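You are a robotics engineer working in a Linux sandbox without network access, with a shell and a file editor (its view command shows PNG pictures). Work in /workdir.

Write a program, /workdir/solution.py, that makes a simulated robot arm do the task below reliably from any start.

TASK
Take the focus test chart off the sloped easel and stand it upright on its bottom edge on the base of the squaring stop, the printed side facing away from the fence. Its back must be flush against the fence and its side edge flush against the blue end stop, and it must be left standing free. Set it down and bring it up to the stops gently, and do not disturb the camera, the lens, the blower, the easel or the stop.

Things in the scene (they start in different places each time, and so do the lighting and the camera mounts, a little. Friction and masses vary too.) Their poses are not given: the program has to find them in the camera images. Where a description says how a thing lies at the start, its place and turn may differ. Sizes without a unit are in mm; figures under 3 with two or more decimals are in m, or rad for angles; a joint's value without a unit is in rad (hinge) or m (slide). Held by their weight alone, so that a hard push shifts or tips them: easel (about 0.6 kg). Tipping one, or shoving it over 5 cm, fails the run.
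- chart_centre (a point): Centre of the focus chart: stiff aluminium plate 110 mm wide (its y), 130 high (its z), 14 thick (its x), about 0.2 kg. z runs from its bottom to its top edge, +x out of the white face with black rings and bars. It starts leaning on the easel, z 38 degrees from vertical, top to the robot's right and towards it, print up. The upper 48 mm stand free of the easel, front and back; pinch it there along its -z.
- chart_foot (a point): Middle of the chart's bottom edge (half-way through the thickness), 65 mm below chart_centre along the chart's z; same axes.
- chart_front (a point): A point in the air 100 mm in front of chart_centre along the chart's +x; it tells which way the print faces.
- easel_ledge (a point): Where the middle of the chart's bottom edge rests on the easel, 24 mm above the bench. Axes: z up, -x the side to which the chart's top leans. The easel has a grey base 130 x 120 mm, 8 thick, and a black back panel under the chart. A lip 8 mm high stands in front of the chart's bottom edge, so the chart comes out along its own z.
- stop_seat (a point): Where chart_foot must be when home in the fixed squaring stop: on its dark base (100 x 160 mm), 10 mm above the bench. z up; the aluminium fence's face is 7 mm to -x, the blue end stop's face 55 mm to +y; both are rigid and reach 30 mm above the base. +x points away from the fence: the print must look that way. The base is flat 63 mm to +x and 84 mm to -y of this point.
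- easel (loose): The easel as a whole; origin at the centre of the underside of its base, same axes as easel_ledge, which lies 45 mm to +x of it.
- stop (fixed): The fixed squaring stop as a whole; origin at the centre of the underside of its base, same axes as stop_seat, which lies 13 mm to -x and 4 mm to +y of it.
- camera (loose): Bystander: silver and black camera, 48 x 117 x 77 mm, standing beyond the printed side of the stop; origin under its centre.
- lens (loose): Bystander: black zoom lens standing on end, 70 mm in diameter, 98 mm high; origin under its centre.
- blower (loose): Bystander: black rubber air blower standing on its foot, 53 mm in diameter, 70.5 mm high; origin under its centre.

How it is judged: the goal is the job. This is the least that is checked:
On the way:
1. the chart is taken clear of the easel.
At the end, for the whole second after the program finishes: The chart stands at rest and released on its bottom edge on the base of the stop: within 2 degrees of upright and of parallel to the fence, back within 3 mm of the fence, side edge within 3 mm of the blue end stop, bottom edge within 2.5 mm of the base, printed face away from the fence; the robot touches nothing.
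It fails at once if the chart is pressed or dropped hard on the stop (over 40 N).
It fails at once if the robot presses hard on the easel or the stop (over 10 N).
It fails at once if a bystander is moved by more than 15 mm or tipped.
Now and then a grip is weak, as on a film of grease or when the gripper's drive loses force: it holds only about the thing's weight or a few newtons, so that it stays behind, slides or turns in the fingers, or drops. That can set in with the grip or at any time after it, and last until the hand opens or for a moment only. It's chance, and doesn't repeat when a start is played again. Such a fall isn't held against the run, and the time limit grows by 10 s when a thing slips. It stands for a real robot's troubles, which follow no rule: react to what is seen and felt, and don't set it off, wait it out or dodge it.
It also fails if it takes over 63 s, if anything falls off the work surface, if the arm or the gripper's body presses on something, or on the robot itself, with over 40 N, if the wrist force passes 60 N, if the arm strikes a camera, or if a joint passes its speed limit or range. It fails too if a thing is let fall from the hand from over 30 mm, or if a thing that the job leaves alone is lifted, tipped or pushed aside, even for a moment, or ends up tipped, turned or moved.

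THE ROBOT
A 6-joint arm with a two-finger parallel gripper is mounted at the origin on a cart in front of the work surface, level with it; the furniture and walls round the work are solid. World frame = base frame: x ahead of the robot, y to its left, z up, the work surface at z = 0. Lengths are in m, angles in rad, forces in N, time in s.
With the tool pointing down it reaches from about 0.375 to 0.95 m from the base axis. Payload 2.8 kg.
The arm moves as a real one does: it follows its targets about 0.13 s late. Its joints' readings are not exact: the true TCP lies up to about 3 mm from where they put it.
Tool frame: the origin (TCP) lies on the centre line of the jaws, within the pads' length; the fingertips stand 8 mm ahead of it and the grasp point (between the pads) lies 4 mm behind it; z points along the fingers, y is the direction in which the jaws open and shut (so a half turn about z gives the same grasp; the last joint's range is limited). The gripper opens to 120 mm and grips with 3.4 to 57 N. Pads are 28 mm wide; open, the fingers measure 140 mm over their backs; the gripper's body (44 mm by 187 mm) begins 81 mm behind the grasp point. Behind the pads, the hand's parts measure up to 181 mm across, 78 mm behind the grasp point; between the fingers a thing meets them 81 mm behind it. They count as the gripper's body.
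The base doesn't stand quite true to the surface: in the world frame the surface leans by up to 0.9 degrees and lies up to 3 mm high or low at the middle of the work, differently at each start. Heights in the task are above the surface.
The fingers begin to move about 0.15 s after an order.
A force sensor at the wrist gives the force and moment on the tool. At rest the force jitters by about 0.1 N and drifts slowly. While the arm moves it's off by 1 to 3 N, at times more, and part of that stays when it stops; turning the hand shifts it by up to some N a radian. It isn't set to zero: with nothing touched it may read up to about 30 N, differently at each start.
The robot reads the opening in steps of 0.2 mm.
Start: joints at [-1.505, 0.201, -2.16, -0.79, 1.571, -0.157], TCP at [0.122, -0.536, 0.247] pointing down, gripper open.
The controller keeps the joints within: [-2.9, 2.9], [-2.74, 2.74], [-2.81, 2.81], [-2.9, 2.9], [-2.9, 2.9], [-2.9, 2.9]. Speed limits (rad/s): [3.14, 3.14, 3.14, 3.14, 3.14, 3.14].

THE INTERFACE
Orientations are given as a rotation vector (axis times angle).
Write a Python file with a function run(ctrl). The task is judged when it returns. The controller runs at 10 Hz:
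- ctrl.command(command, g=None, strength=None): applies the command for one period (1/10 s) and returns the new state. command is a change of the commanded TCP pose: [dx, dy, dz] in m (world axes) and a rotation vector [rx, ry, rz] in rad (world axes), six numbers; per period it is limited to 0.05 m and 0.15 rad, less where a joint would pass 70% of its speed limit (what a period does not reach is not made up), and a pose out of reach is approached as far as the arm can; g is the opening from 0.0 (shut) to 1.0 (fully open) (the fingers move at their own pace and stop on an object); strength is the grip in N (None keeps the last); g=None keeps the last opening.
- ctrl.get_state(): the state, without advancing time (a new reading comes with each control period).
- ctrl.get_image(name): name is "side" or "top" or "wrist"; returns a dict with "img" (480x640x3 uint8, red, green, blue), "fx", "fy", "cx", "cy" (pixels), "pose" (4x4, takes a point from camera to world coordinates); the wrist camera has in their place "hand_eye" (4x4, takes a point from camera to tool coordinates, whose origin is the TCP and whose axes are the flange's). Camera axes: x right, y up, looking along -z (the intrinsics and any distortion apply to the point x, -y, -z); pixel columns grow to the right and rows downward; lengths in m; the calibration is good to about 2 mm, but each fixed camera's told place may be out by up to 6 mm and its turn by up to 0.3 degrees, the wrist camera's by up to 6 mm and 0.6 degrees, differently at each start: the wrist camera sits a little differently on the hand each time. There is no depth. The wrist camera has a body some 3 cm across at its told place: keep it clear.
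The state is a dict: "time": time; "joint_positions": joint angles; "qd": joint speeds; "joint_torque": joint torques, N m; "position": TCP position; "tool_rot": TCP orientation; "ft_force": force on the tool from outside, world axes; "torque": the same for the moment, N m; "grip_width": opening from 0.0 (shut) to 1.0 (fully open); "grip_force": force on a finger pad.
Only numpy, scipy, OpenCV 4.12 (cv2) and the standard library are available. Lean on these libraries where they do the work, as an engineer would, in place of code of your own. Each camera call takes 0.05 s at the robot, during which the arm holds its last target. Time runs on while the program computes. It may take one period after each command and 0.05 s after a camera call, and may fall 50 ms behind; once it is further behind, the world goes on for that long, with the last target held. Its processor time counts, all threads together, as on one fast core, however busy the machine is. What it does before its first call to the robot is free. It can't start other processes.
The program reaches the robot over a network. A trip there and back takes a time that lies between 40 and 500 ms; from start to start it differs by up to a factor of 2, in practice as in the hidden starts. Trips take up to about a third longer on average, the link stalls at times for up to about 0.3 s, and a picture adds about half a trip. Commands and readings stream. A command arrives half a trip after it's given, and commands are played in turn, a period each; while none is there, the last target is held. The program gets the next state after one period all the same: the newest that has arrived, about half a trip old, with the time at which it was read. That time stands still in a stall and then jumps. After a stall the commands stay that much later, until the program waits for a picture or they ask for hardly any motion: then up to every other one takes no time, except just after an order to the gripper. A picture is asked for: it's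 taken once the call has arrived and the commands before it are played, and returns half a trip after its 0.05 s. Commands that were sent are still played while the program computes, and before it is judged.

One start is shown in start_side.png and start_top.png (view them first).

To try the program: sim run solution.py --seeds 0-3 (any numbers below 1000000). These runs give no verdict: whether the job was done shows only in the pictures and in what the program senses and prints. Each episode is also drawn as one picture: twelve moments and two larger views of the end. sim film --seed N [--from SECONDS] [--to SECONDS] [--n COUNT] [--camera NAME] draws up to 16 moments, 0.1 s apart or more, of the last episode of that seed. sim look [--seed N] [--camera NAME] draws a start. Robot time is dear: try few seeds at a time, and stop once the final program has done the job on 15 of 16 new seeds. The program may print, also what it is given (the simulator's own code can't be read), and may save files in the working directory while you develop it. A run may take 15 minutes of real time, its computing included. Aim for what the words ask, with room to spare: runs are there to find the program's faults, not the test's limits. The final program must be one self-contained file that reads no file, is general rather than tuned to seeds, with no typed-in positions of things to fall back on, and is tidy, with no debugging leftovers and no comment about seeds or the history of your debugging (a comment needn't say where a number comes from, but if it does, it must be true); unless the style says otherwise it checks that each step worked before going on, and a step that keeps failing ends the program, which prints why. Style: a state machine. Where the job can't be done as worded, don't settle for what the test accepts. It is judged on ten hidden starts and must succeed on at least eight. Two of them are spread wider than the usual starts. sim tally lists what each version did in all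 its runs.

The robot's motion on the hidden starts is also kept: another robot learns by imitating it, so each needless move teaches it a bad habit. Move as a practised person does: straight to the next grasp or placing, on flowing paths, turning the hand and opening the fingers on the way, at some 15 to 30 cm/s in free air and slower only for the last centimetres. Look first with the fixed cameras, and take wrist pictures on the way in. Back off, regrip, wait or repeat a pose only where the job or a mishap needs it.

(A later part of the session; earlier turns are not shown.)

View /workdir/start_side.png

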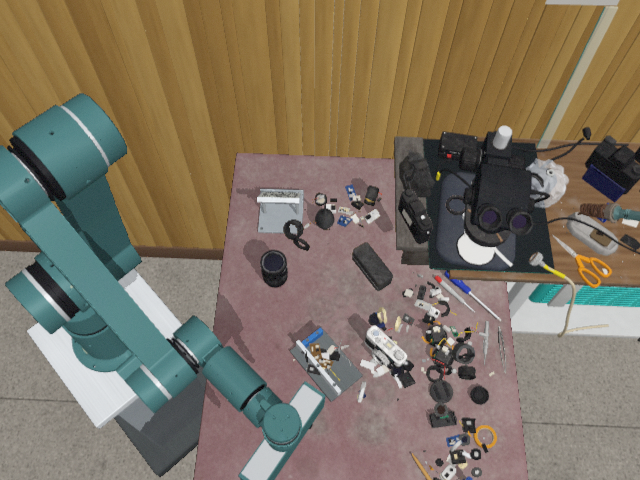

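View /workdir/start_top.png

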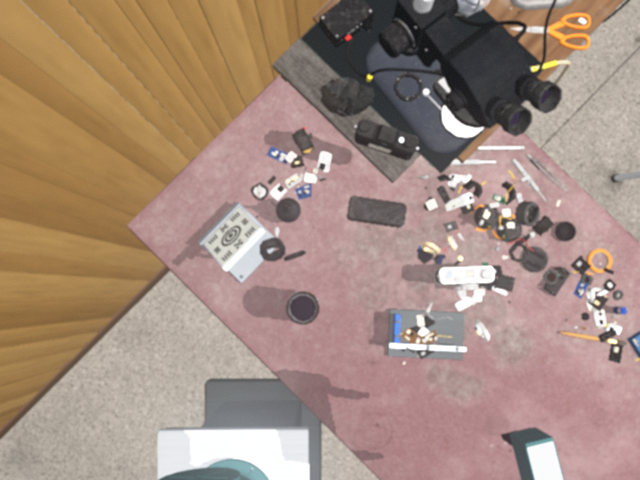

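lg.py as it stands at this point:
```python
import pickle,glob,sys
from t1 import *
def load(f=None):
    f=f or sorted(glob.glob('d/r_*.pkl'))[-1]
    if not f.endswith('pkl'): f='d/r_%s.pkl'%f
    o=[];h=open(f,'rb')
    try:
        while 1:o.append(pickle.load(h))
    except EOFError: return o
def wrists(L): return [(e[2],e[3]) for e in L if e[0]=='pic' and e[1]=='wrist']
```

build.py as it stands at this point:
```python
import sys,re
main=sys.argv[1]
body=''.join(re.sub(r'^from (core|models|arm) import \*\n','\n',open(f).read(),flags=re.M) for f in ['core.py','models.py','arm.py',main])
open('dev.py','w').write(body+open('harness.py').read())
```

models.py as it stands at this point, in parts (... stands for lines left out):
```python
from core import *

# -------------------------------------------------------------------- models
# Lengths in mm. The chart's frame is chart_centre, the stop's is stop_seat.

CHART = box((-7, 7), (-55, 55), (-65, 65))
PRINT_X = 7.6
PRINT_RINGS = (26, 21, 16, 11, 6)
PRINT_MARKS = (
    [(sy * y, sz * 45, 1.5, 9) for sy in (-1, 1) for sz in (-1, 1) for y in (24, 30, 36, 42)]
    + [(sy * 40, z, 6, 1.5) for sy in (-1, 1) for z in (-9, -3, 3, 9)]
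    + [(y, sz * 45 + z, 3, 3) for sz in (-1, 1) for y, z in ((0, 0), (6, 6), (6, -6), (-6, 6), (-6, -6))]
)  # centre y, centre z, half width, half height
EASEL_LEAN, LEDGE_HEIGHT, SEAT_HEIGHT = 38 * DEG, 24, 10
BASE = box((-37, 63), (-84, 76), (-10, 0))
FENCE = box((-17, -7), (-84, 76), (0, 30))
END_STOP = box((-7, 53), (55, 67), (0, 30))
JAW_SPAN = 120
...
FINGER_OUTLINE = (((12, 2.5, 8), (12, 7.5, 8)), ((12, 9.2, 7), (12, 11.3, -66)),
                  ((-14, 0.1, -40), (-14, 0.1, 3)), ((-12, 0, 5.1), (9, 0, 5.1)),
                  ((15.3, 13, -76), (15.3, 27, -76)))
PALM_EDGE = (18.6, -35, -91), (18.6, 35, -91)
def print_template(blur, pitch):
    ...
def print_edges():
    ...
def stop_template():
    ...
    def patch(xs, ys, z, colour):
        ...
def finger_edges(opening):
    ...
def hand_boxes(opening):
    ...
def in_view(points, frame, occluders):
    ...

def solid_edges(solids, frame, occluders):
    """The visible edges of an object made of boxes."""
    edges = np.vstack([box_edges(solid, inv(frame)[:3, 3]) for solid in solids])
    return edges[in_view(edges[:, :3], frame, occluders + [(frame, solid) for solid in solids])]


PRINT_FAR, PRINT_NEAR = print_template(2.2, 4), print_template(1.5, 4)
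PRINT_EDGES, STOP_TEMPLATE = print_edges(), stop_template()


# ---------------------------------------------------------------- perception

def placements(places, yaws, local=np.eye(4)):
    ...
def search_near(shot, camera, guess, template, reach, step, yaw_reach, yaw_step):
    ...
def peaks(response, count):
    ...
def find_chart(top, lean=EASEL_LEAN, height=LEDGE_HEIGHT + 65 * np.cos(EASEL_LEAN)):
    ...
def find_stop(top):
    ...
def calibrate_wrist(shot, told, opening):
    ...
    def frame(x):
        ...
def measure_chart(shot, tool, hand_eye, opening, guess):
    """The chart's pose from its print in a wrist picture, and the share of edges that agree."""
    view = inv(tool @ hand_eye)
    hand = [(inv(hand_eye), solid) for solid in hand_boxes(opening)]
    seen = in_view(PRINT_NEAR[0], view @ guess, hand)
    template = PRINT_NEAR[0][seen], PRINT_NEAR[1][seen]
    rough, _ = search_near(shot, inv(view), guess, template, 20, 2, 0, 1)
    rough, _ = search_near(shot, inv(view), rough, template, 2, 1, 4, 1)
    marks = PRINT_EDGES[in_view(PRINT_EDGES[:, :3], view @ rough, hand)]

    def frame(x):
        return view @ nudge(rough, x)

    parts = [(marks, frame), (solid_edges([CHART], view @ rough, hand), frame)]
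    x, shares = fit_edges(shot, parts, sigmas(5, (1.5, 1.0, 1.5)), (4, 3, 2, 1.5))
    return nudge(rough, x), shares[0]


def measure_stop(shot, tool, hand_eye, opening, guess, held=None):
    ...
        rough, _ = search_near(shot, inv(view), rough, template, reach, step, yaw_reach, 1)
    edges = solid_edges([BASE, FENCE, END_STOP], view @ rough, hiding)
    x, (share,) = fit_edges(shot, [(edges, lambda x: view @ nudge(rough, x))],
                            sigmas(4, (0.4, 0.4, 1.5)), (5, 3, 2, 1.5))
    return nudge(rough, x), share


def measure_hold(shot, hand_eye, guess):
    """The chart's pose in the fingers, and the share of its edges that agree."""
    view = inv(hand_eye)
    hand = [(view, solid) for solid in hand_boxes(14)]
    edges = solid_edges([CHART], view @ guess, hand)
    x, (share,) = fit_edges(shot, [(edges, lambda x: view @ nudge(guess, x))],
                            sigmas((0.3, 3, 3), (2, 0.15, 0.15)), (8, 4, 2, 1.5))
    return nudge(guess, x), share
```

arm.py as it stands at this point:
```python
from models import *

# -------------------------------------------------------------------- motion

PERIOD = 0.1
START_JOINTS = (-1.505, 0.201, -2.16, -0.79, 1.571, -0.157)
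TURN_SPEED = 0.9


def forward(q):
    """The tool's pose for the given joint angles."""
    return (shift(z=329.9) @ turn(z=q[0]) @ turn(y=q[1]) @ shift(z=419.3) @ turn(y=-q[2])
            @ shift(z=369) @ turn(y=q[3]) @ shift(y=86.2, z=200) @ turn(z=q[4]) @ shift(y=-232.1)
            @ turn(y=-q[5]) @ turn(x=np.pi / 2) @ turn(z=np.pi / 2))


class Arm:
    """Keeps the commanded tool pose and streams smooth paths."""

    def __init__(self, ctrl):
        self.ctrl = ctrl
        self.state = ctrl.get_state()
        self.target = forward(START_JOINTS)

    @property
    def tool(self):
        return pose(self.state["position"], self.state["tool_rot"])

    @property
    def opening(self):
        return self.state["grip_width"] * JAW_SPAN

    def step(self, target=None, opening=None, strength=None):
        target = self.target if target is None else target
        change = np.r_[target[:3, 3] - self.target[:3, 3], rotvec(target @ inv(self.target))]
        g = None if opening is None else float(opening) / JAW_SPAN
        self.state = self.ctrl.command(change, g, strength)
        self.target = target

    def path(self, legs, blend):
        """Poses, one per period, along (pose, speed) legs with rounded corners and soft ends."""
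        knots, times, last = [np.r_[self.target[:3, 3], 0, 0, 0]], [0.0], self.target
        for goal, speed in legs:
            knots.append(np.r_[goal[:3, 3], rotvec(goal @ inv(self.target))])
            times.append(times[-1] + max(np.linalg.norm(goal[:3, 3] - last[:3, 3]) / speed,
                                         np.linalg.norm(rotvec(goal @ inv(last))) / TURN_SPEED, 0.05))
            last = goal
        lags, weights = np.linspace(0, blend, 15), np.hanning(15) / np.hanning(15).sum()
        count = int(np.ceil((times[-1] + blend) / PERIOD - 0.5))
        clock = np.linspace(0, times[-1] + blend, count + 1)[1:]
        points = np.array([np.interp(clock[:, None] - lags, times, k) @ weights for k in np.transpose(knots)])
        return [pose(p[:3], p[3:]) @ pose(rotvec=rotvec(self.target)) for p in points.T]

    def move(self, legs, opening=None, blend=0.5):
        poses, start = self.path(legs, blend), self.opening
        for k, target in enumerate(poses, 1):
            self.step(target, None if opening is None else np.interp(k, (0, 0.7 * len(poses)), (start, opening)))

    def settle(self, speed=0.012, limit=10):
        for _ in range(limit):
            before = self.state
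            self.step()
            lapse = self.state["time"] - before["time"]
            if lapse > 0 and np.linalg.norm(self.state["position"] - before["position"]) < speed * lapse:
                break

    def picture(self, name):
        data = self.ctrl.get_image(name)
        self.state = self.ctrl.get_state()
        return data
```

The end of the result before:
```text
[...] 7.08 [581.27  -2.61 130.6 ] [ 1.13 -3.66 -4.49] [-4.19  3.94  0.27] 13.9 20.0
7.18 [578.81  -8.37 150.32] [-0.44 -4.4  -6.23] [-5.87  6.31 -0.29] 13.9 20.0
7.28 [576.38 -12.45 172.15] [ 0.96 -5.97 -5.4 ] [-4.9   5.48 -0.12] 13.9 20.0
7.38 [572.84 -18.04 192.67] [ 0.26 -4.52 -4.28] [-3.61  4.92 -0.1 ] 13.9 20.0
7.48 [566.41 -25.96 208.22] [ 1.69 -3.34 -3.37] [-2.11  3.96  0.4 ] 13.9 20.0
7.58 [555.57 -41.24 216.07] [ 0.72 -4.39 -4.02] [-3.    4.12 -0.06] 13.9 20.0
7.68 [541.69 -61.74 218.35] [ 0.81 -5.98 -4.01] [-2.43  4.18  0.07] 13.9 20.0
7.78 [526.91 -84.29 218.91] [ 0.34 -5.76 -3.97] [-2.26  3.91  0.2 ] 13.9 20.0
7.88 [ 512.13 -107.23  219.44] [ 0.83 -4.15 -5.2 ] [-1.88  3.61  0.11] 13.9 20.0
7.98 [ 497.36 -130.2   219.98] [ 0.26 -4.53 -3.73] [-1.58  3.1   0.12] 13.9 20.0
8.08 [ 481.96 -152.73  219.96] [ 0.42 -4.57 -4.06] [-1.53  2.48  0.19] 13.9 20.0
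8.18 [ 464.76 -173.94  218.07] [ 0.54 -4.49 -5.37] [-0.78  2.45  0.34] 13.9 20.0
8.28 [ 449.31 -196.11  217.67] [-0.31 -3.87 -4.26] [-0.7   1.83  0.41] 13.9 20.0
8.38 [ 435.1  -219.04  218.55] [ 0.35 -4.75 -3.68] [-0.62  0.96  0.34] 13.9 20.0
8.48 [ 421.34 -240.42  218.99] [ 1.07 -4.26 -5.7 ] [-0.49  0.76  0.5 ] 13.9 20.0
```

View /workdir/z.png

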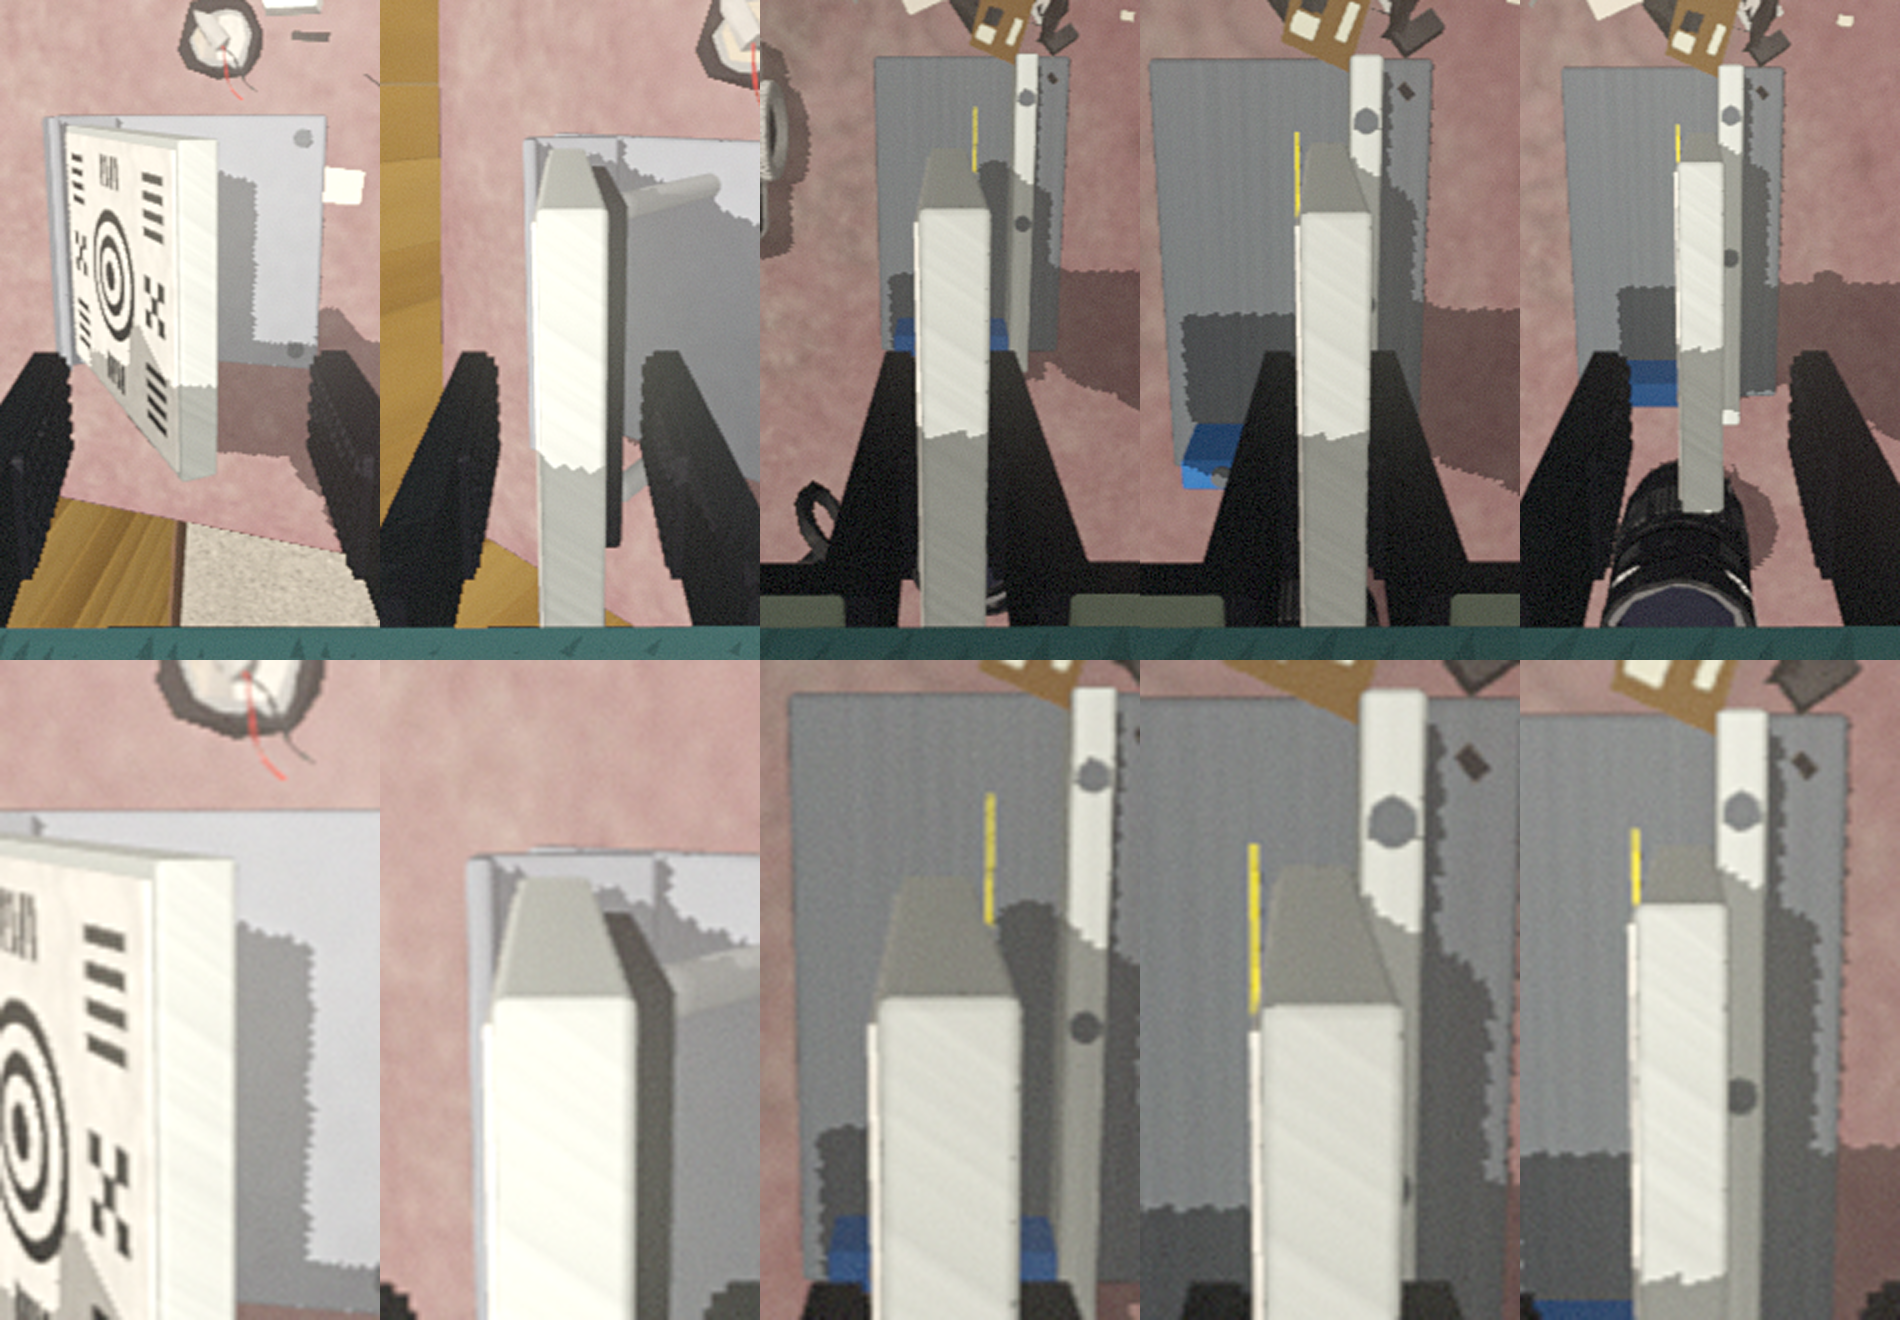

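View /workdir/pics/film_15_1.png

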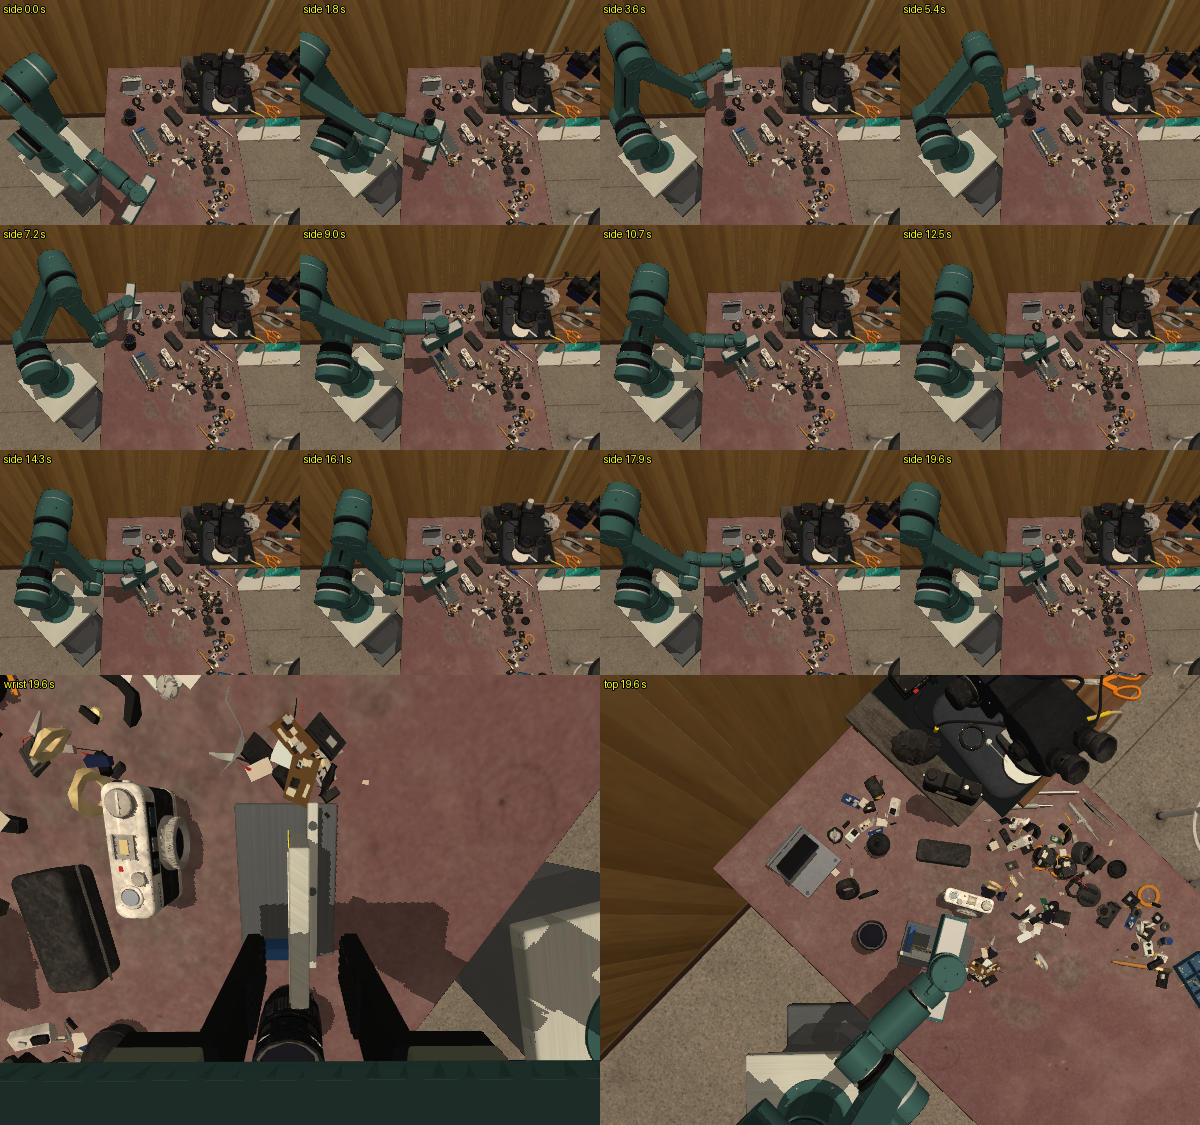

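```bash
cd /workdir; cat > t2.py <<'E'
from lg import *
L=load();W=wrists(L);N={e[1]:e[2] for e in L if e[0]=='note'}
HE=W[0][0]['hand_eye']
for d,s in W:
    he,sh=calibrate_wrist(Shot(d),HE,s['grip_width']*120);print(show(inv(HE)@he),sh,s['position']*1e3)
he,_=calibrate_wrist(Shot(W[0][0]),HE,120.07);I=[]
for i in (3,4,5):
    d,s=W[i];T=toolof(s);S=Shot(d)
    h=N['hold'] if i<5 else inv(T)@N['stop']@shift(z=62)
    st,sh=measure_stop(S,T,he,s['grip_width']*120,N['stop'],h)
    h,sh2=measure_hold(S,he,h)
    print(show(st),sh,show(inv(st)@T@h),sh2,show(inv(st)@T))
    F=inv(T@he)@st;G=inv(he)@h;I.append(draw(S,[(F,solid_edges([BASE,FENCE,END_STOP],F,[(G,CHART)])),(G,solid_edges([CHART],G,[]))],5)[600:1800,1150:1850])
cv2.imwrite('z.png',np.hstack(I))
E
python3 t2.py
```

View /workdir/z.png

```text
[ 4.17  1.09 -0.75 -0.17 -0.03  0.09] 0.9333333333333333 [ 121.41 -535.31  245.55]
[ 4.06  0.92 -0.9  -0.22 -0.08  0.12] 0.9333333333333333 [566.04  -8.18 171.73]
[ 3.77  1.07 -0.68 -0.15 -0.15  0.07] 1.0 [589.37   9.26  97.93]
[ 4.14  1.03 -0.84 -0.22 -0.    0.06] 0.6777777777777778 [ 403.28 -276.51  223.48]
[ 4.08  0.75 -1.09 -0.22 -0.04  0.16] 0.6888888888888889 [ 377.34 -274.51  108.56]
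[ 3.95  0.94 -0.85 -0.2  -0.11  0.11] 0.9777777777777777 [ 376.17 -275.16  177.68]
[ 377.03 -276.38   12.6   -16.21    0.8    -0.68] 0.8668941979522184 [ 22.42   5.27 176.23   0.11  -0.6    0.47] 0.6212121212121212 [  22.28    4.7   211.28  -89.75    0.65 -179.16]
[ 376.29 -276.34   10.93  -16.29    0.76   -0.72] 0.8373205741626795 [-0.9  -0.81 60.96  0.25 -0.24 -2.09] 0.49242424242424243 [  -0.81    0.82   97.65  -89.72    0.44 -179.6 ]
[ 376.7  -276.81   12.14  -16.44    0.88   -0.93] 0.9333333333333333 [-0.02 -3.42 66.04  0.31 -0.33 -1.  ] 0.650887573964497 [  -3.52   -1.27  165.51  -89.69    0.74 -179.56]
```

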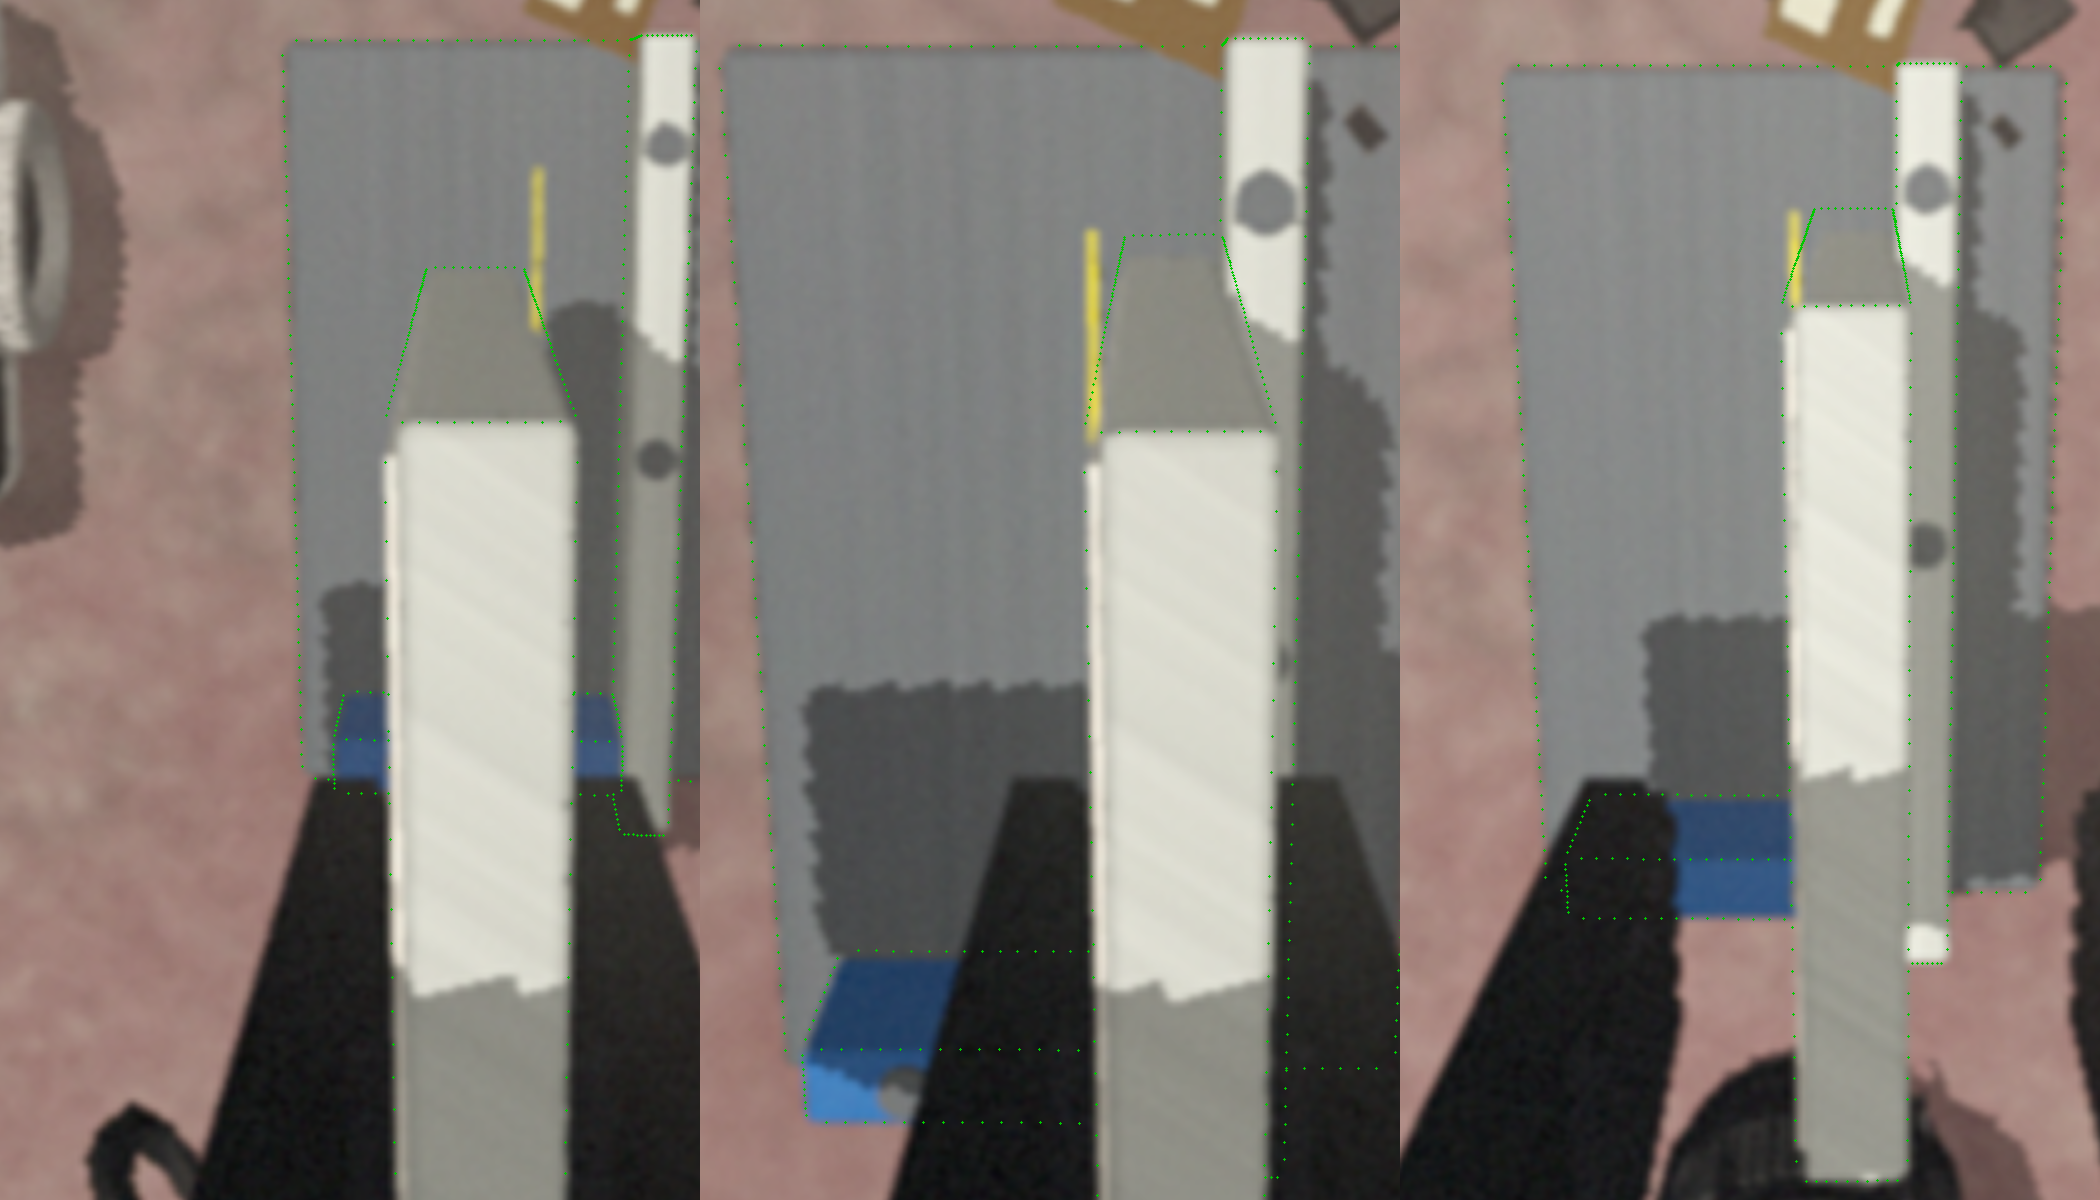

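```bash
cd /workdir; cat > t3.py <<'E'
from lg import *
L=load();W=wrists(L);N={e[1]:e[2] for e in L if e[0]=='note'}
HE=W[0][0]['hand_eye'];he,_=calibrate_wrist(Shot(W[0][0]),HE,120.07)
log,pics=pickle.load(open('d/ex1.pkl','rb'));X=[(p,p['state']) for p in pics if p['name']=='wrist']
V=[(X[i],None) for i in (1,2,3,7)]+[(W[3],N['hold']),(W[4],N['hold']),(W[5],inv(toolof(W[5][1]))@N['stop']@shift(z=62))]
st=N['stop']
dims=np.array([-37,63,-84,76,-17,-7,-84,76,30,53,55,67,30,-10.])
def B(d): return [box(d[0:2],d[2:4],(d[13],0)),box(d[4:6],d[6:8],(0,d[8])),box((d[5],d[9]),d[10:12],(0,d[12]))]
def remap(P,k,d):
    a,b=B(dims)[k],B(d)[k];return b.lo+(P-a.lo)/(a.hi-a.lo)*(b.hi-b.lo)
for freed,freef in ((0,0),(0,1),(1,0),(1,1)):
  M=[]
  for (d,s),h in V:
    S=Shot(d);T=toolof(s);o=s['grip_width']*120;s1,sh=measure_stop(S,T,he,o,st,h);F=inv(T@he)@s1
    if not freed+freef: print(show(s1),sh,(T@he)[2,3])
    hid=[(inv(he),b) for b in hand_boxes(o)]+([(inv(he)@h,Box(CHART.lo-2*MM,CHART.hi+2*MM))] if h is not None else [])+[(F,b) for b in B(dims)]
    for k,b in enumerate(B(dims)):
        e=box_edges(b,inv(F)[:3,3]);e=e[in_view(e[:,:3],F,hid)]
        if len(e):M.append((S,T,k,S.match(F,e,2)))
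  def res(u):
    r=[]
    for S,T,k,m in M:
        F=inv(T@nudge(he,u[6:12]*sigmas(.5,.2)))@nudge(st,u[:6]*sigmas(10,2))
        uv=S.pixels(apply(F,remap(m[0],k,dims+freed*2*u[13:])));uv=S.centre+(uv-S.centre)*(1+.01*freef*u[12])
        r.append(((uv*m[1]).sum(1)-m[2])/.4)
    r=np.concatenate(r);return np.r_[np.sign(r)*np.sqrt(np.log1p(r*r))*.5,u]
  o=least_squares(res,np.zeros(27));u=o.x
  print(o.cost,show(nudge(st,u[:6]*sigmas(10,2))),u[6:12]*[.5,.5,.5,.2,.2,.2],'f%',u[12],dims+2*u[13:])
E
python3 t3.py
```

```text
[ 376.72 -276.44   11.74  -16.24    0.72   -0.71] 0.9394736842105263 0.3950168052268882
[ 376.14 -276.24   11.05  -16.27    0.86   -0.81] 0.9124668435013262 0.28539567093185064
[ 374.8  -274.98   11.42  -16.22    0.8     0.5 ] 0.825065274151436 0.4025216881662508
[ 369.78 -275.7     7.8   -16.32    0.73   -0.66] 0.42463235294117646 0.409743850902495
[ 377.03 -276.38   12.6   -16.21    0.8    -0.68] 0.8668941979522184 0.37710860168058147
[ 376.29 -276.34   10.93  -16.29    0.76   -0.72] 0.8373205741626795 0.26253520652358564
[ 376.7  -276.81   12.14  -16.44    0.88   -0.93] 0.9333333333333333 0.33152387360258984
192.52213928001837 [ 374.8  -278.38   11.75  -15.91    1.02   -0.44] [-0.53  1.17  0.89  0.18 -0.3   0.28] f% 0.0 [-37.  63. -84.  76. -17.  -7. -84.  76.  30.  53.  55.  67.  30. -10.]
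192.08538301046576 [ 374.78 -278.12   10.92  -15.91    1.01   -0.44] [-0.45  1.05  0.96  0.2  -0.3   0.28] f% 0.3288556271786017 [-37.  63. -84.  76. -17.  -7. -84.  76.  30.  53.  55.  67.  30. -10.]
147.78963435386785 [ 374.06 -277.87   12.4   -15.98    1.08    0.09] [-0.22  1.38  0.24  0.1  -0.38  0.24] f% -2.58626512115858e-19 [-36.81  63.05 -83.96  75.94 -16.76  -7.09 -83.38  75.63  28.54  52.51  55.16  66.52  29.09  -9.11]
145.09511238412395 [ 373.77 -277.27   10.82  -15.99    1.01    0.01] [ 0.09  0.97  0.32  0.16 -0.4   0.22] f% 0.7488689654716632 [-36.73  62.94 -83.81  75.95 -16.69  -7.08 -83.31  75.56  28.49  52.45  55.09  66.44  29.1   -9.12]
```

```bash
cd /workdir; python3 - <<'E'
s=open('models.py').read()
s=s.replace("PRINT_X = 7.6","PLATE = box((-7, 6), (-55, 55), (-65, 65))\nPAPER = box((6, 7), (-52, 52), (-62, 62))\nPRINT_X = 7.1")
s=s.replace('''PRINT_FAR, PRINT_NEAR =''','''def chart_edges(frame, occluders):
    """The chart's visible edges; on the printed side the paper's edge stands for the plate's."""
    edges = solid_edges([PLATE, PAPER], frame, occluders)
    glued = np.isclose(edges[:, 0], PAPER.lo[0])
    on_paper = np.all(np.abs(edges[:, 1:3]) <= PAPER.hi[1:] + 1e-6, axis=1)
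    return edges[~(glued & (on_paper | (edges[:, 4] != 0))) & ~(on_paper & (edges[:, 3] != 0))]


PRINT_FAR, PRINT_NEAR =''')
s=s.replace("(solid_edges([CHART], view @ rough, hand), frame)]","(chart_edges(view @ rough, hand), frame)]")
s=s[:s.index('def measure_hold')]+'''def measure_end_on(shot, hand_eye, opening, guesses, sigma):
    """The chart seen from above its top edge: its pose in tool axes and the share of edges that agree.

    The guesses are tried in turn until one fits well.
    """
    view = inv(hand_eye)
    hand = [(view, solid) for solid in hand_boxes(opening)]
    best = guesses[0], 0.0
    for guess in guesses:
        edges = chart_edges(view @ guess, hand)
        top = edges[:, 2] > PAPER.hi[2] - MM / 10
        groups = [top & (edges[:, 4] != 0), top & (edges[:, 3] != 0)]
        if not all(group.any() for group in groups):
            continue
        groups.append(~(groups[0] | groups[1]))
        parts = [(edges[group], lambda x: view @ nudge(guess, x)) for group in groups if group.any()]
        x, shares = fit_edges(shot, parts, sigma, (9, 4, 2))
        if min(shares[:2]) > best[1]:
            best = nudge(guess, x), min(shares[:2])
        if best[1] > 0.8:
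            break
    return best
'''
open('models.py','w').write(s)
s=open('arm.py').read()
a=s.index('    def move(');b=s.index('    def picture')
s=s[:a]+'''    def move(self, legs, opening=None, strength=None, blend=0.5, unless=lambda: False):
        """Follow the legs, the fingers moving on the way. False if `unless` cut the move short."""
        poses, start = self.path(legs, blend), self.opening
        for k, target in enumerate(poses, 1):
            before = self.target
            width = None if opening is None else np.interp(k, (0, 0.7 * len(poses)), (start, opening))
            self.step(target, width, strength)
            if unless():
                self.brake(before)
                return False
        return True

    def brake(self, before):
        pace = self.target[:3, 3] - before[:3, 3]
        for share in (0.6, 0.25):
            self.step(pose(share * pace) @ self.target)

    def settle(self, speed=0.018):
        """Hold the target until the tool has all but stopped on it."""
        for _ in range(15):
            before = self.state
            self.step()
            lapse = self.state["time"] - before["time"]
            moved = np.linalg.norm(self.state["position"] - before["position"])
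            if lapse > 0 and moved < speed * lapse and self.lag < 6 * MM:
                return
        self.target = self.tool

'''+s[b:]
s=s.replace('''    def step(''','''    @property
    def lag(self):
        return np.linalg.norm(self.state["position"] - self.target[:3, 3])

    def step(''')
open('arm.py','w').write(s)
E
cat > job.py <<'E'
from arm import *

# ----------------------------------------------------------------------- job

# The tool in the chart's frame when pinching the top edge, the camera on the chart's -y side.
PINCH = shift(z=33) @ turn(x=np.pi) @ turn(z=np.pi / 2)
FREE, NEAR, SLOW = 0.27, 0.14, 0.05  # m/s
CARRY_GRIP, SEATING_GRIP = 22.0, 10.0  # N; the light grip yields before the stop is pressed hard
CARRY_HEIGHT = 122  # mm, the chart's foot over the seat: clears the lens
FOOT_LEVER = 0.28  # m, from the force sensor to where the stops touch the chart
MAX_VISITS = 4


class GiveUp(Exception):
    pass


def upright(frame):
    return pose(frame[:3, 3], (0, 0, heading(frame)))


class Job:
    """The state machine: each state does one step, checks it and returns the next state."""

    def __init__(self, ctrl):
        self.arm = Arm(ctrl)
        self.hand_eye = self.stop = self.chart = None
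        self.held = None  # the chart's pose in tool axes

    def run(self):
        state, visits = self.survey, {}
        while state is not None:
            name = state.__name__
            visits[name] = visits.get(name, 0) + 1
            if visits[name] > MAX_VISITS:
                raise GiveUp(f"the step '{name}' keeps failing")
            state = state()

    def report(self, text):
        print(f"{self.arm.state['time']:5.1f} s  {text}")

    def empty(self):
        return self.arm.opening < 9

    def foot_at(self, x, y, z):
        """The tool pose that holds the chart square with its foot this far (mm) from the seat."""
        return self.stop @ shift(x, y, z + 65) @ inv(self.held)

    def foot(self):
        """Where the held chart's foot is, in mm from the seat."""
        return (inv(self.stop) @ self.arm.tool @ self.held @ shift(z=-65))[:3, 3] / MM

    def wrist_shot(self):
        self.arm.settle()
        return Shot(self.arm.picture("wrist"))

    def survey(self):
        """Find the chart and the stop, and calibrate the wrist camera."""
        top, wrist = Shot(self.arm.picture("top")), self.arm.picture("wrist")
        self.hand_eye, hand_fit = calibrate_wrist(Shot(wrist), wrist["hand_eye"], self.arm.opening)
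        self.chart, chart_fit = find_chart(top)
        self.stop, stop_fit = find_stop(top)
        DBG('survey',chart=self.chart,stop=self.stop,fits=np.array([hand_fit,chart_fit,stop_fit]),he=self.hand_eye)
        if stop_fit < 0.65:
            self.stop, stop_fit = find_stop(Shot(self.arm.picture("side")))
        if min(hand_fit, chart_fit, stop_fit) < 0.45:
            self.report(f"poor match: hand {hand_fit:.2f}, chart {chart_fit:.2f}, stop {stop_fit:.2f}")
            return self.survey
        self.top_error = None
        return self.approach

    def approach(self):
        """Fly to just short of the chart and measure it from its print."""
        arm = self.arm
        view = self.chart @ shift(x=22, z=105) @ turn(y=24 * DEG) @ shift(z=-33) @ PINCH
        arm.move([(view, FREE)], opening=60)
        shot = self.wrist_shot()
        chart, fit = measure_chart(shot, arm.tool, self.hand_eye, arm.opening, self.chart)
        DBG('approach',chart=chart,fit=fit)
        if fit < 0.5:
            self.report(f"the chart's print is not where expected (fit {fit:.2f})")
            return self.search
        if self.top_error is None:
            self.top_error = np.r_[chart[:2, 3] - self.chart[:2, 3], 0]
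            self.stop = pose(self.top_error) @ self.stop
        self.chart = chart
        return self.pinch

    def pinch(self):
        """Slide the fingers over the chart's top edge and close them."""
        arm, chart = self.arm, self.chart
        arm.move([(chart @ shift(z=48) @ PINCH, NEAR), (chart @ shift(z=10) @ PINCH, NEAR),
                  (chart @ PINCH, SLOW)], opening=38, blend=0.4)
        for _ in range(10):
            arm.step(opening=23)
            if abs((inv(chart) @ arm.tool)[0, 3]) < 0.8 * MM and arm.lag < 3 * MM:
                break
        DBG('pinch',err=inv(chart@PINCH)@arm.tool)
        arm.step(opening=16, strength=CARRY_GRIP)
        for _ in range(15):
            arm.step(opening=0)
            if self.empty() or arm.state["grip_force"] > 0.8 * CARRY_GRIP:
                break
        DBG('pinched',o=arm.opening,f=arm.state['grip_force'],F=arm.state['ft_force'])
        if self.empty():
            self.report("the fingers closed on nothing")
            return self.search
        if arm.state["grip_force"] < 0.5 * CARRY_GRIP:
            self.report("the grip is weak: opening to grip again")
            self.open_fingers(26)
            return self.pinch
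        self.held = inv(arm.tool) @ chart
        self.held[1, 3] = 0.0
        return self.carry

    def carry(self):
        """Draw the chart out along its own z, and take it over the stop, turning it upright."""
        arm = self.arm
        out = self.chart @ shift(x=1.5, z=45) @ inv(self.held)
        over = self.foot_at(28, 5, CARRY_HEIGHT)
        high = pose(rotvec=0.35 * rotvec(over @ inv(out))) @ out
        high[:3, 3] = out[:3, 3] + (over[:3, 3] - out[:3, 3]) * (0.06, 0.06, 0.95)
        legs = [(self.chart @ shift(x=0.5, z=12) @ inv(self.held), SLOW), (out, NEAR), (high, FREE), (over, FREE)]
        if not arm.move(legs, unless=self.empty):
            self.report("the chart has slipped out of the fingers")
            return self.search
        return self.aim

    def look_at_hold(self, shot):
        """Update the chart's pose in the fingers if it has slipped. False if it can't be made out."""
        pads = self.held @ shift(z=50)
        guesses = [self.held] + [pads @ turn(x=a * DEG) @ shift(z=-50 - slide)
                                 for slide in (4, 20) for a in (0, 9, -9, 18, -18, 28, -28, 40, -40)]
        held, fit = measure_end_on(shot, self.hand_eye, self.arm.opening, guesses,
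                                   sigmas((0.3, 3, 8), (4, 0.15, 0.15)))
        change = inv(self.held) @ held
        DBG('hold',held=held,change=change,fit=fit)
        if fit < 0.5:
            return False
        if np.linalg.norm(change[:3, 3]) > 3 * MM or np.linalg.norm(rotvec(change)) > 2 * DEG:
            self.report("the chart has moved in the fingers")
            self.held = held
        return True

    def aim(self):
        """Measure the stop and the chart in the fingers in one wrist picture."""
        arm = self.arm
        shot = self.wrist_shot()
        if self.empty():
            return self.search
        hold_seen = self.look_at_hold(shot)
        stop, fit = measure_stop(shot, arm.tool, self.hand_eye, arm.opening, self.stop, self.held)
        DBG('aim',guess=self.stop,stop=stop,fit=fit)
        if fit < 0.4 or not hold_seen:
            self.report("the stop or the held chart can't be made out")
            arm.move([(self.stop @ shift(x=8) @ inv(self.stop) @ arm.target, SLOW)])
            return self.aim
        self.stop = stop
        return self.lower

    def lower(self):
        """Bring the chart down inside the corner, a little short of fence, end stop and base."""
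        legs = [(self.foot_at(10, -10, 55), FREE), (self.foot_at(5, -5, 18), NEAR),
                (self.foot_at(3, -3, 6), SLOW)]
        if not self.arm.move(legs, blend=0.4, unless=self.empty):
            self.report("the chart has slipped out of the fingers")
            return self.search
        return self.seat

    def seat(self):
        """Feel for the fence and the end stop, then set the chart down along them."""
        arm = self.arm

        def push():
            """Force on the chart from the fence, the end stop and the base (N, with offsets)."""
            force, moment = (arm.state[key] @ self.stop[:3, :3] for key in ("ft_force", "torque"))
            return np.array([-moment[1] / FOOT_LEVER, -moment[0] / FOOT_LEVER, force[2]])

        inward = np.array([-1.0, 1.0, -1.0])
        depth = np.array([-3.0, -3.0, -6.0])  # commanded travel past the seat, inward, mm
        limit = np.array([4.5, 4.5, 9.0])
        felt, readings = np.zeros(3, bool), []
        for _ in range(60):
            readings.append(push())
            load = readings[-1] - np.mean(readings[:3], axis=0)
            touching = load > (0.7 + 0.4 * max(load[1], 0), 0.7 + 0.5 * max(load[0], 0), 2.2)
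            reached = self.foot() * inward
            new = touching & ~felt
            depth[new] = reached[new] + np.array([0.3, 0.0, 0.0])[new]
            felt |= touching
            DBG('seat',depth=depth,reached=reached,load=load,felt=felt,o=arm.opening)
            done = felt | (depth >= limit)
            if done.all() or self.empty():
                break
            pace = np.array([0.6, 0.6, 0.7 if done[:2].all() or depth[2] < -2.5 else 0.0])
            depth += pace * ~done
            arm.step(self.foot_at(*(depth * inward)), strength=SEATING_GRIP)
        if self.empty():
            return self.search
        arm.step(self.foot_at(*(depth * inward)))
        DBG('seat',reached=self.foot()*inward,load=push()-np.mean(readings[:3], axis=0))
        if not felt[2]:
            self.report("the base was not felt")
            return self.search
        return self.release

    def open_fingers(self, opening):
        for k in range(12):
            self.arm.step(opening=min(opening, self.arm.opening + 6) if k == 0 else opening)
            if self.arm.opening > 20:
                break

    def release(self):
        """Let go and draw the fingers straight up."""
        arm = self.arm
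        self.chart = arm.tool @ self.held
        self.open_fingers(44)
        arm.move([(shift(z=75) @ arm.target, NEAR)], blend=0.4)
        return self.verify

    def verify(self):
        """Check in a wrist picture that the chart stands in the corner."""
        arm = self.arm
        shot = self.wrist_shot()
        home = inv(arm.tool) @ self.stop @ shift(z=65)
        guesses = [home @ shift(x, y) for x in (0, 7, 16) for y in (0, -8, -18)]
        chart, fit = measure_end_on(shot, self.hand_eye, arm.opening, guesses,
                                    sigmas((4, 4, 2), (0.2, 0.1, 3)))
        stop, stop_fit = measure_stop(shot, arm.tool, self.hand_eye, arm.opening, self.stop, chart)
        self.chart = arm.tool @ chart
        off = inv(stop) @ self.chart @ shift(z=-65)
        DBG('verify',off=off,fit=fit,stop=stop,stop_fit=stop_fit)
        arm.picture('top')
        return None

    def search(self):
        self.arm.settle()
        for n in ('wrist','top','side'): self.arm.picture(n)
        raise GiveUp('lost')


def run(ctrl):
    try:
        Job(ctrl).run()
    except GiveUp as reason:
        print(f"Stopped: {reason}.")
E
cat >> harness.py <<'E'
def _show(v):
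    if isinstance(v,np.ndarray) and v.shape==(4,4): v=np.r_[v[:3,3]*1e3,Rotation.from_matrix(v[:3,:3]).as_euler('ZYX',degrees=True)]
    return np.array2string(np.asarray(v)*1,precision=2,suppress_small=True,floatmode='maxprec',max_line_width=200)
def DBG(tag,**k):
    _S._w('note',tag,{a:np.array(b) for a,b in k.items()},_S.c.get_state()['time'])
    if tag!='seat': print('%5.1f'%_S.c.get_state()['time'],tag,*['%s=%s'%(a,_show(b)) for a,b in k.items()])
def run(ctrl):
    global _S
    _S=_Spy(ctrl);_run(_S)
E
cat > seatlog.py <<'E'
from lg import *
for f in sys.argv[1:]:
  print(f)
  for e in load(f):
    if e[0]=='note' and e[1]=='seat': print(round(e[3],2),*[v*1 for v in e[2].values()])
E
python3 -c "
from job import *;print(PINCH.round(3));print(rotvec(forward(START_JOINTS)),forward(START_JOINTS)[:3,3])"
python3 build.py job.py; sim run dev.py --seeds 0-3
```

```text
[[ 0.    -1.     0.     0.   ]
 [-1.    -0.    -0.     0.   ]
 [ 0.     0.    -1.     0.033]
 [ 0.     0.     0.     1.   ]]
[-2.45440033e+00  1.96053962e+00 -2.06234253e-05] [ 0.12178406 -0.53648488  0.24644443]
seed 0: ran (16.52 s, 0.59 s of it while the program computed)
  peaks (forces smoothed over 0.04 s; joint_speed as a share of its limit): {'wrist_N': 10.38, 'joint_speed': 0.31}
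  printed:
    LOG /workdir/d/r_20316533101.pkl
      0.5 survey chart=[550.61  62.8   75.22  67.   -38.    -0.  ] stop=[ 370.03 -335.16   10.    -15.      0.      0.  ] fits=[0.89 0.87 0.87] he=[  76.81   -7.89 -152.73   90.2     0.4   164.46]
      3.9 approach chart=[545.21  64.58  77.73  65.9  -38.53   0.81] fit=0.91
      5.3 pinch err=[ 0.18  0.34 -0.75 -0.01  0.04 -0.05]
      5.7 pinched o=13.91 f=21.99 F=[ 2.33  4.75 -7.55]
      9.2 hold held=[ -1.13   0.42  37.72 -90.15   0.14 179.94] change=[-0.42  0.97 -4.38  0.22 -0.18 -0.12] fit=0.78
      8.9 s  the chart has moved in the fingers
      9.2 aim guess=[ 364.64 -333.39   10.    -15.      0.      0.  ] stop=[ 367.04 -344.22   10.86  -14.63   -0.21    0.14] fit=0.59
     15.1 verify off=[-0.12 -3.19  4.5  -1.31 -0.75 -0.52] fit=0.36 stop=[ 368.26 -341.8    11.68  -14.35    0.27    0.68] stop_fit=0.53
seed 1: ran (14.47 s, 0.33 s of it while the program computed)
  peaks (forces smoothed over 0.04 s; joint_speed as a share of its limit): {'wrist_N': 3.35, 'joint_speed': 0.33}
  printed:
    LOG /workdir/d/r_20314298627.pkl
      0.5 survey chart=[598.47  27.56  75.22  48.   -38.     0.  ] stop=[ 370.82 -271.4    10.    -16.      0.      0.  ] fits=[0.93 0.86 0.95] he=[  75.76   -1.13 -153.61   90.22    0.04  164.53]
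      3.9 approach chart=[602.82  24.54  71.91  47.72 -37.75   0.88] fit=0.91
      5.3 pinch err=[-0.   -0.2  -0.7  -0.02  0.01  0.05]
      5.7 pinched o=13.91 f=21.98 F=[-0.04 -5.08 -1.2 ]
      8.6 hold held=[  2.06   0.33  34.49 -89.94  -0.36 178.24] change=[-0.33 -1.93 -1.16 -0.03  0.31 -1.77] fit=1.
      8.6 aim guess=[ 375.17 -274.42   10.    -16.      0.      0.  ] stop=[ 376.98 -276.69   12.19  -16.25    0.6    -0.43] fit=0.83
     13.0 verify off=[ 1.97 -1.66 -0.61 -0.15 -0.2  -0.42] fit=0.67 stop=[ 377.29 -276.7    12.81  -16.44    0.89   -0.41] stop_fit=0.9
seed 2: ran (14.42 s, 0.56 s of it while the program computed)
  peaks (forces smoothed over 0.04 s; joint_speed as a share of its limit): {'wrist_N': 15.32, 'joint_speed': 0.7}
  printed:
    LOG /workdir/d/r_20316658059.pkl
      0.4 survey chart=[489.51 -94.53  75.22  13.   -38.     0.  ] stop=[ 456.24 -327.82   10.    -30.      0.      0.  ] fits=[0.93 0.85 0.95] he=[  78.06   -5.55 -155.11   89.82   -0.37  164.44]
      3.3 approach chart=[486.91 -92.72  73.57  11.83 -38.44   1.08] fit=0.96
      5.6 pinch err=[ 0.58 -1.76 -1.11 -0.03  0.04 -1.72]
      6.0 pinched o=13.91 f=21.87 F=[ 0.06 -1.97 -6.57]
      9.3 hold held=[  7.21  -0.28  45.44 -90.09   1.05 172.48] change=[ -0.05  -7.81 -11.25   0.15   0.66  -7.57] fit=0.62
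      9.0 s  the chart has moved in the fingers
      9.3 aim guess=[ 453.64 -326.01   10.    -30.      0.      0.  ] stop=[ 455.53 -327.55    8.93  -29.56    0.08    0.27] fit=0.9
     12.9 verify off=[ 5.69 -4.63 -3.54 -0.1   0.09  0.02] fit=0.44 stop=[ 453.97 -329.7    10.52  -29.45    0.24    0.34] stop_fit=0.7
seed 3: ran (15.85 s, 0.23 s of it while the program computed)
  peaks (forces smoothed over 0.04 s; joint_speed as a share of its limit): {'wrist_N': 28.82, 'joint_speed': 0.39}
  printed:
    LOG /workdir/d/r_20316534662.pkl
      0.5 survey chart=[497.52  20.15  75.22  51.   -38.    -0.  ] stop=[ 416.94 -366.18   10.    -15.      0.      0.  ] fits=[0.89 0.88 0.88] he=[  72.89   -5.94 -152.03   90.04    0.18  164.62]
      3.6 approach chart=[497.89  29.5   71.16  50.03 -38.85  -0.2 ] fit=0.91
      5.1 pinch err=[ 0.22 -0.1  -0.56 -0.03  0.03  0.05]
      5.5 pinched o=13.91 f=21.98 F=[ 1.98 -0.3   0.59]
      8.7 hold held=[  -0.66   -0.01   34.95  -90.05    0.1  -179.94] change=[ 0.01  0.65 -1.67  0.09 -0.15  0.03] fit=0.92
      8.7 aim guess=[ 417.3  -356.83   10.    -15.      0.      0.  ] stop=[ 427.33 -333.17    5.96  -16.99   -0.56   -0.1 ] fit=0.7
     12.6 s  the base was not felt
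    Stopped: lost.
seed 0 drawn, picture: /workdir/pics/film_19_0.png
seed 1 drawn, picture: /workdir/pics/film_19_1.png
seed 2 drawn, picture: /workdir/pics/film_19_2.png
seed 3 drawn, picture: /workdir/pics/film_19_3.png
4 run
```

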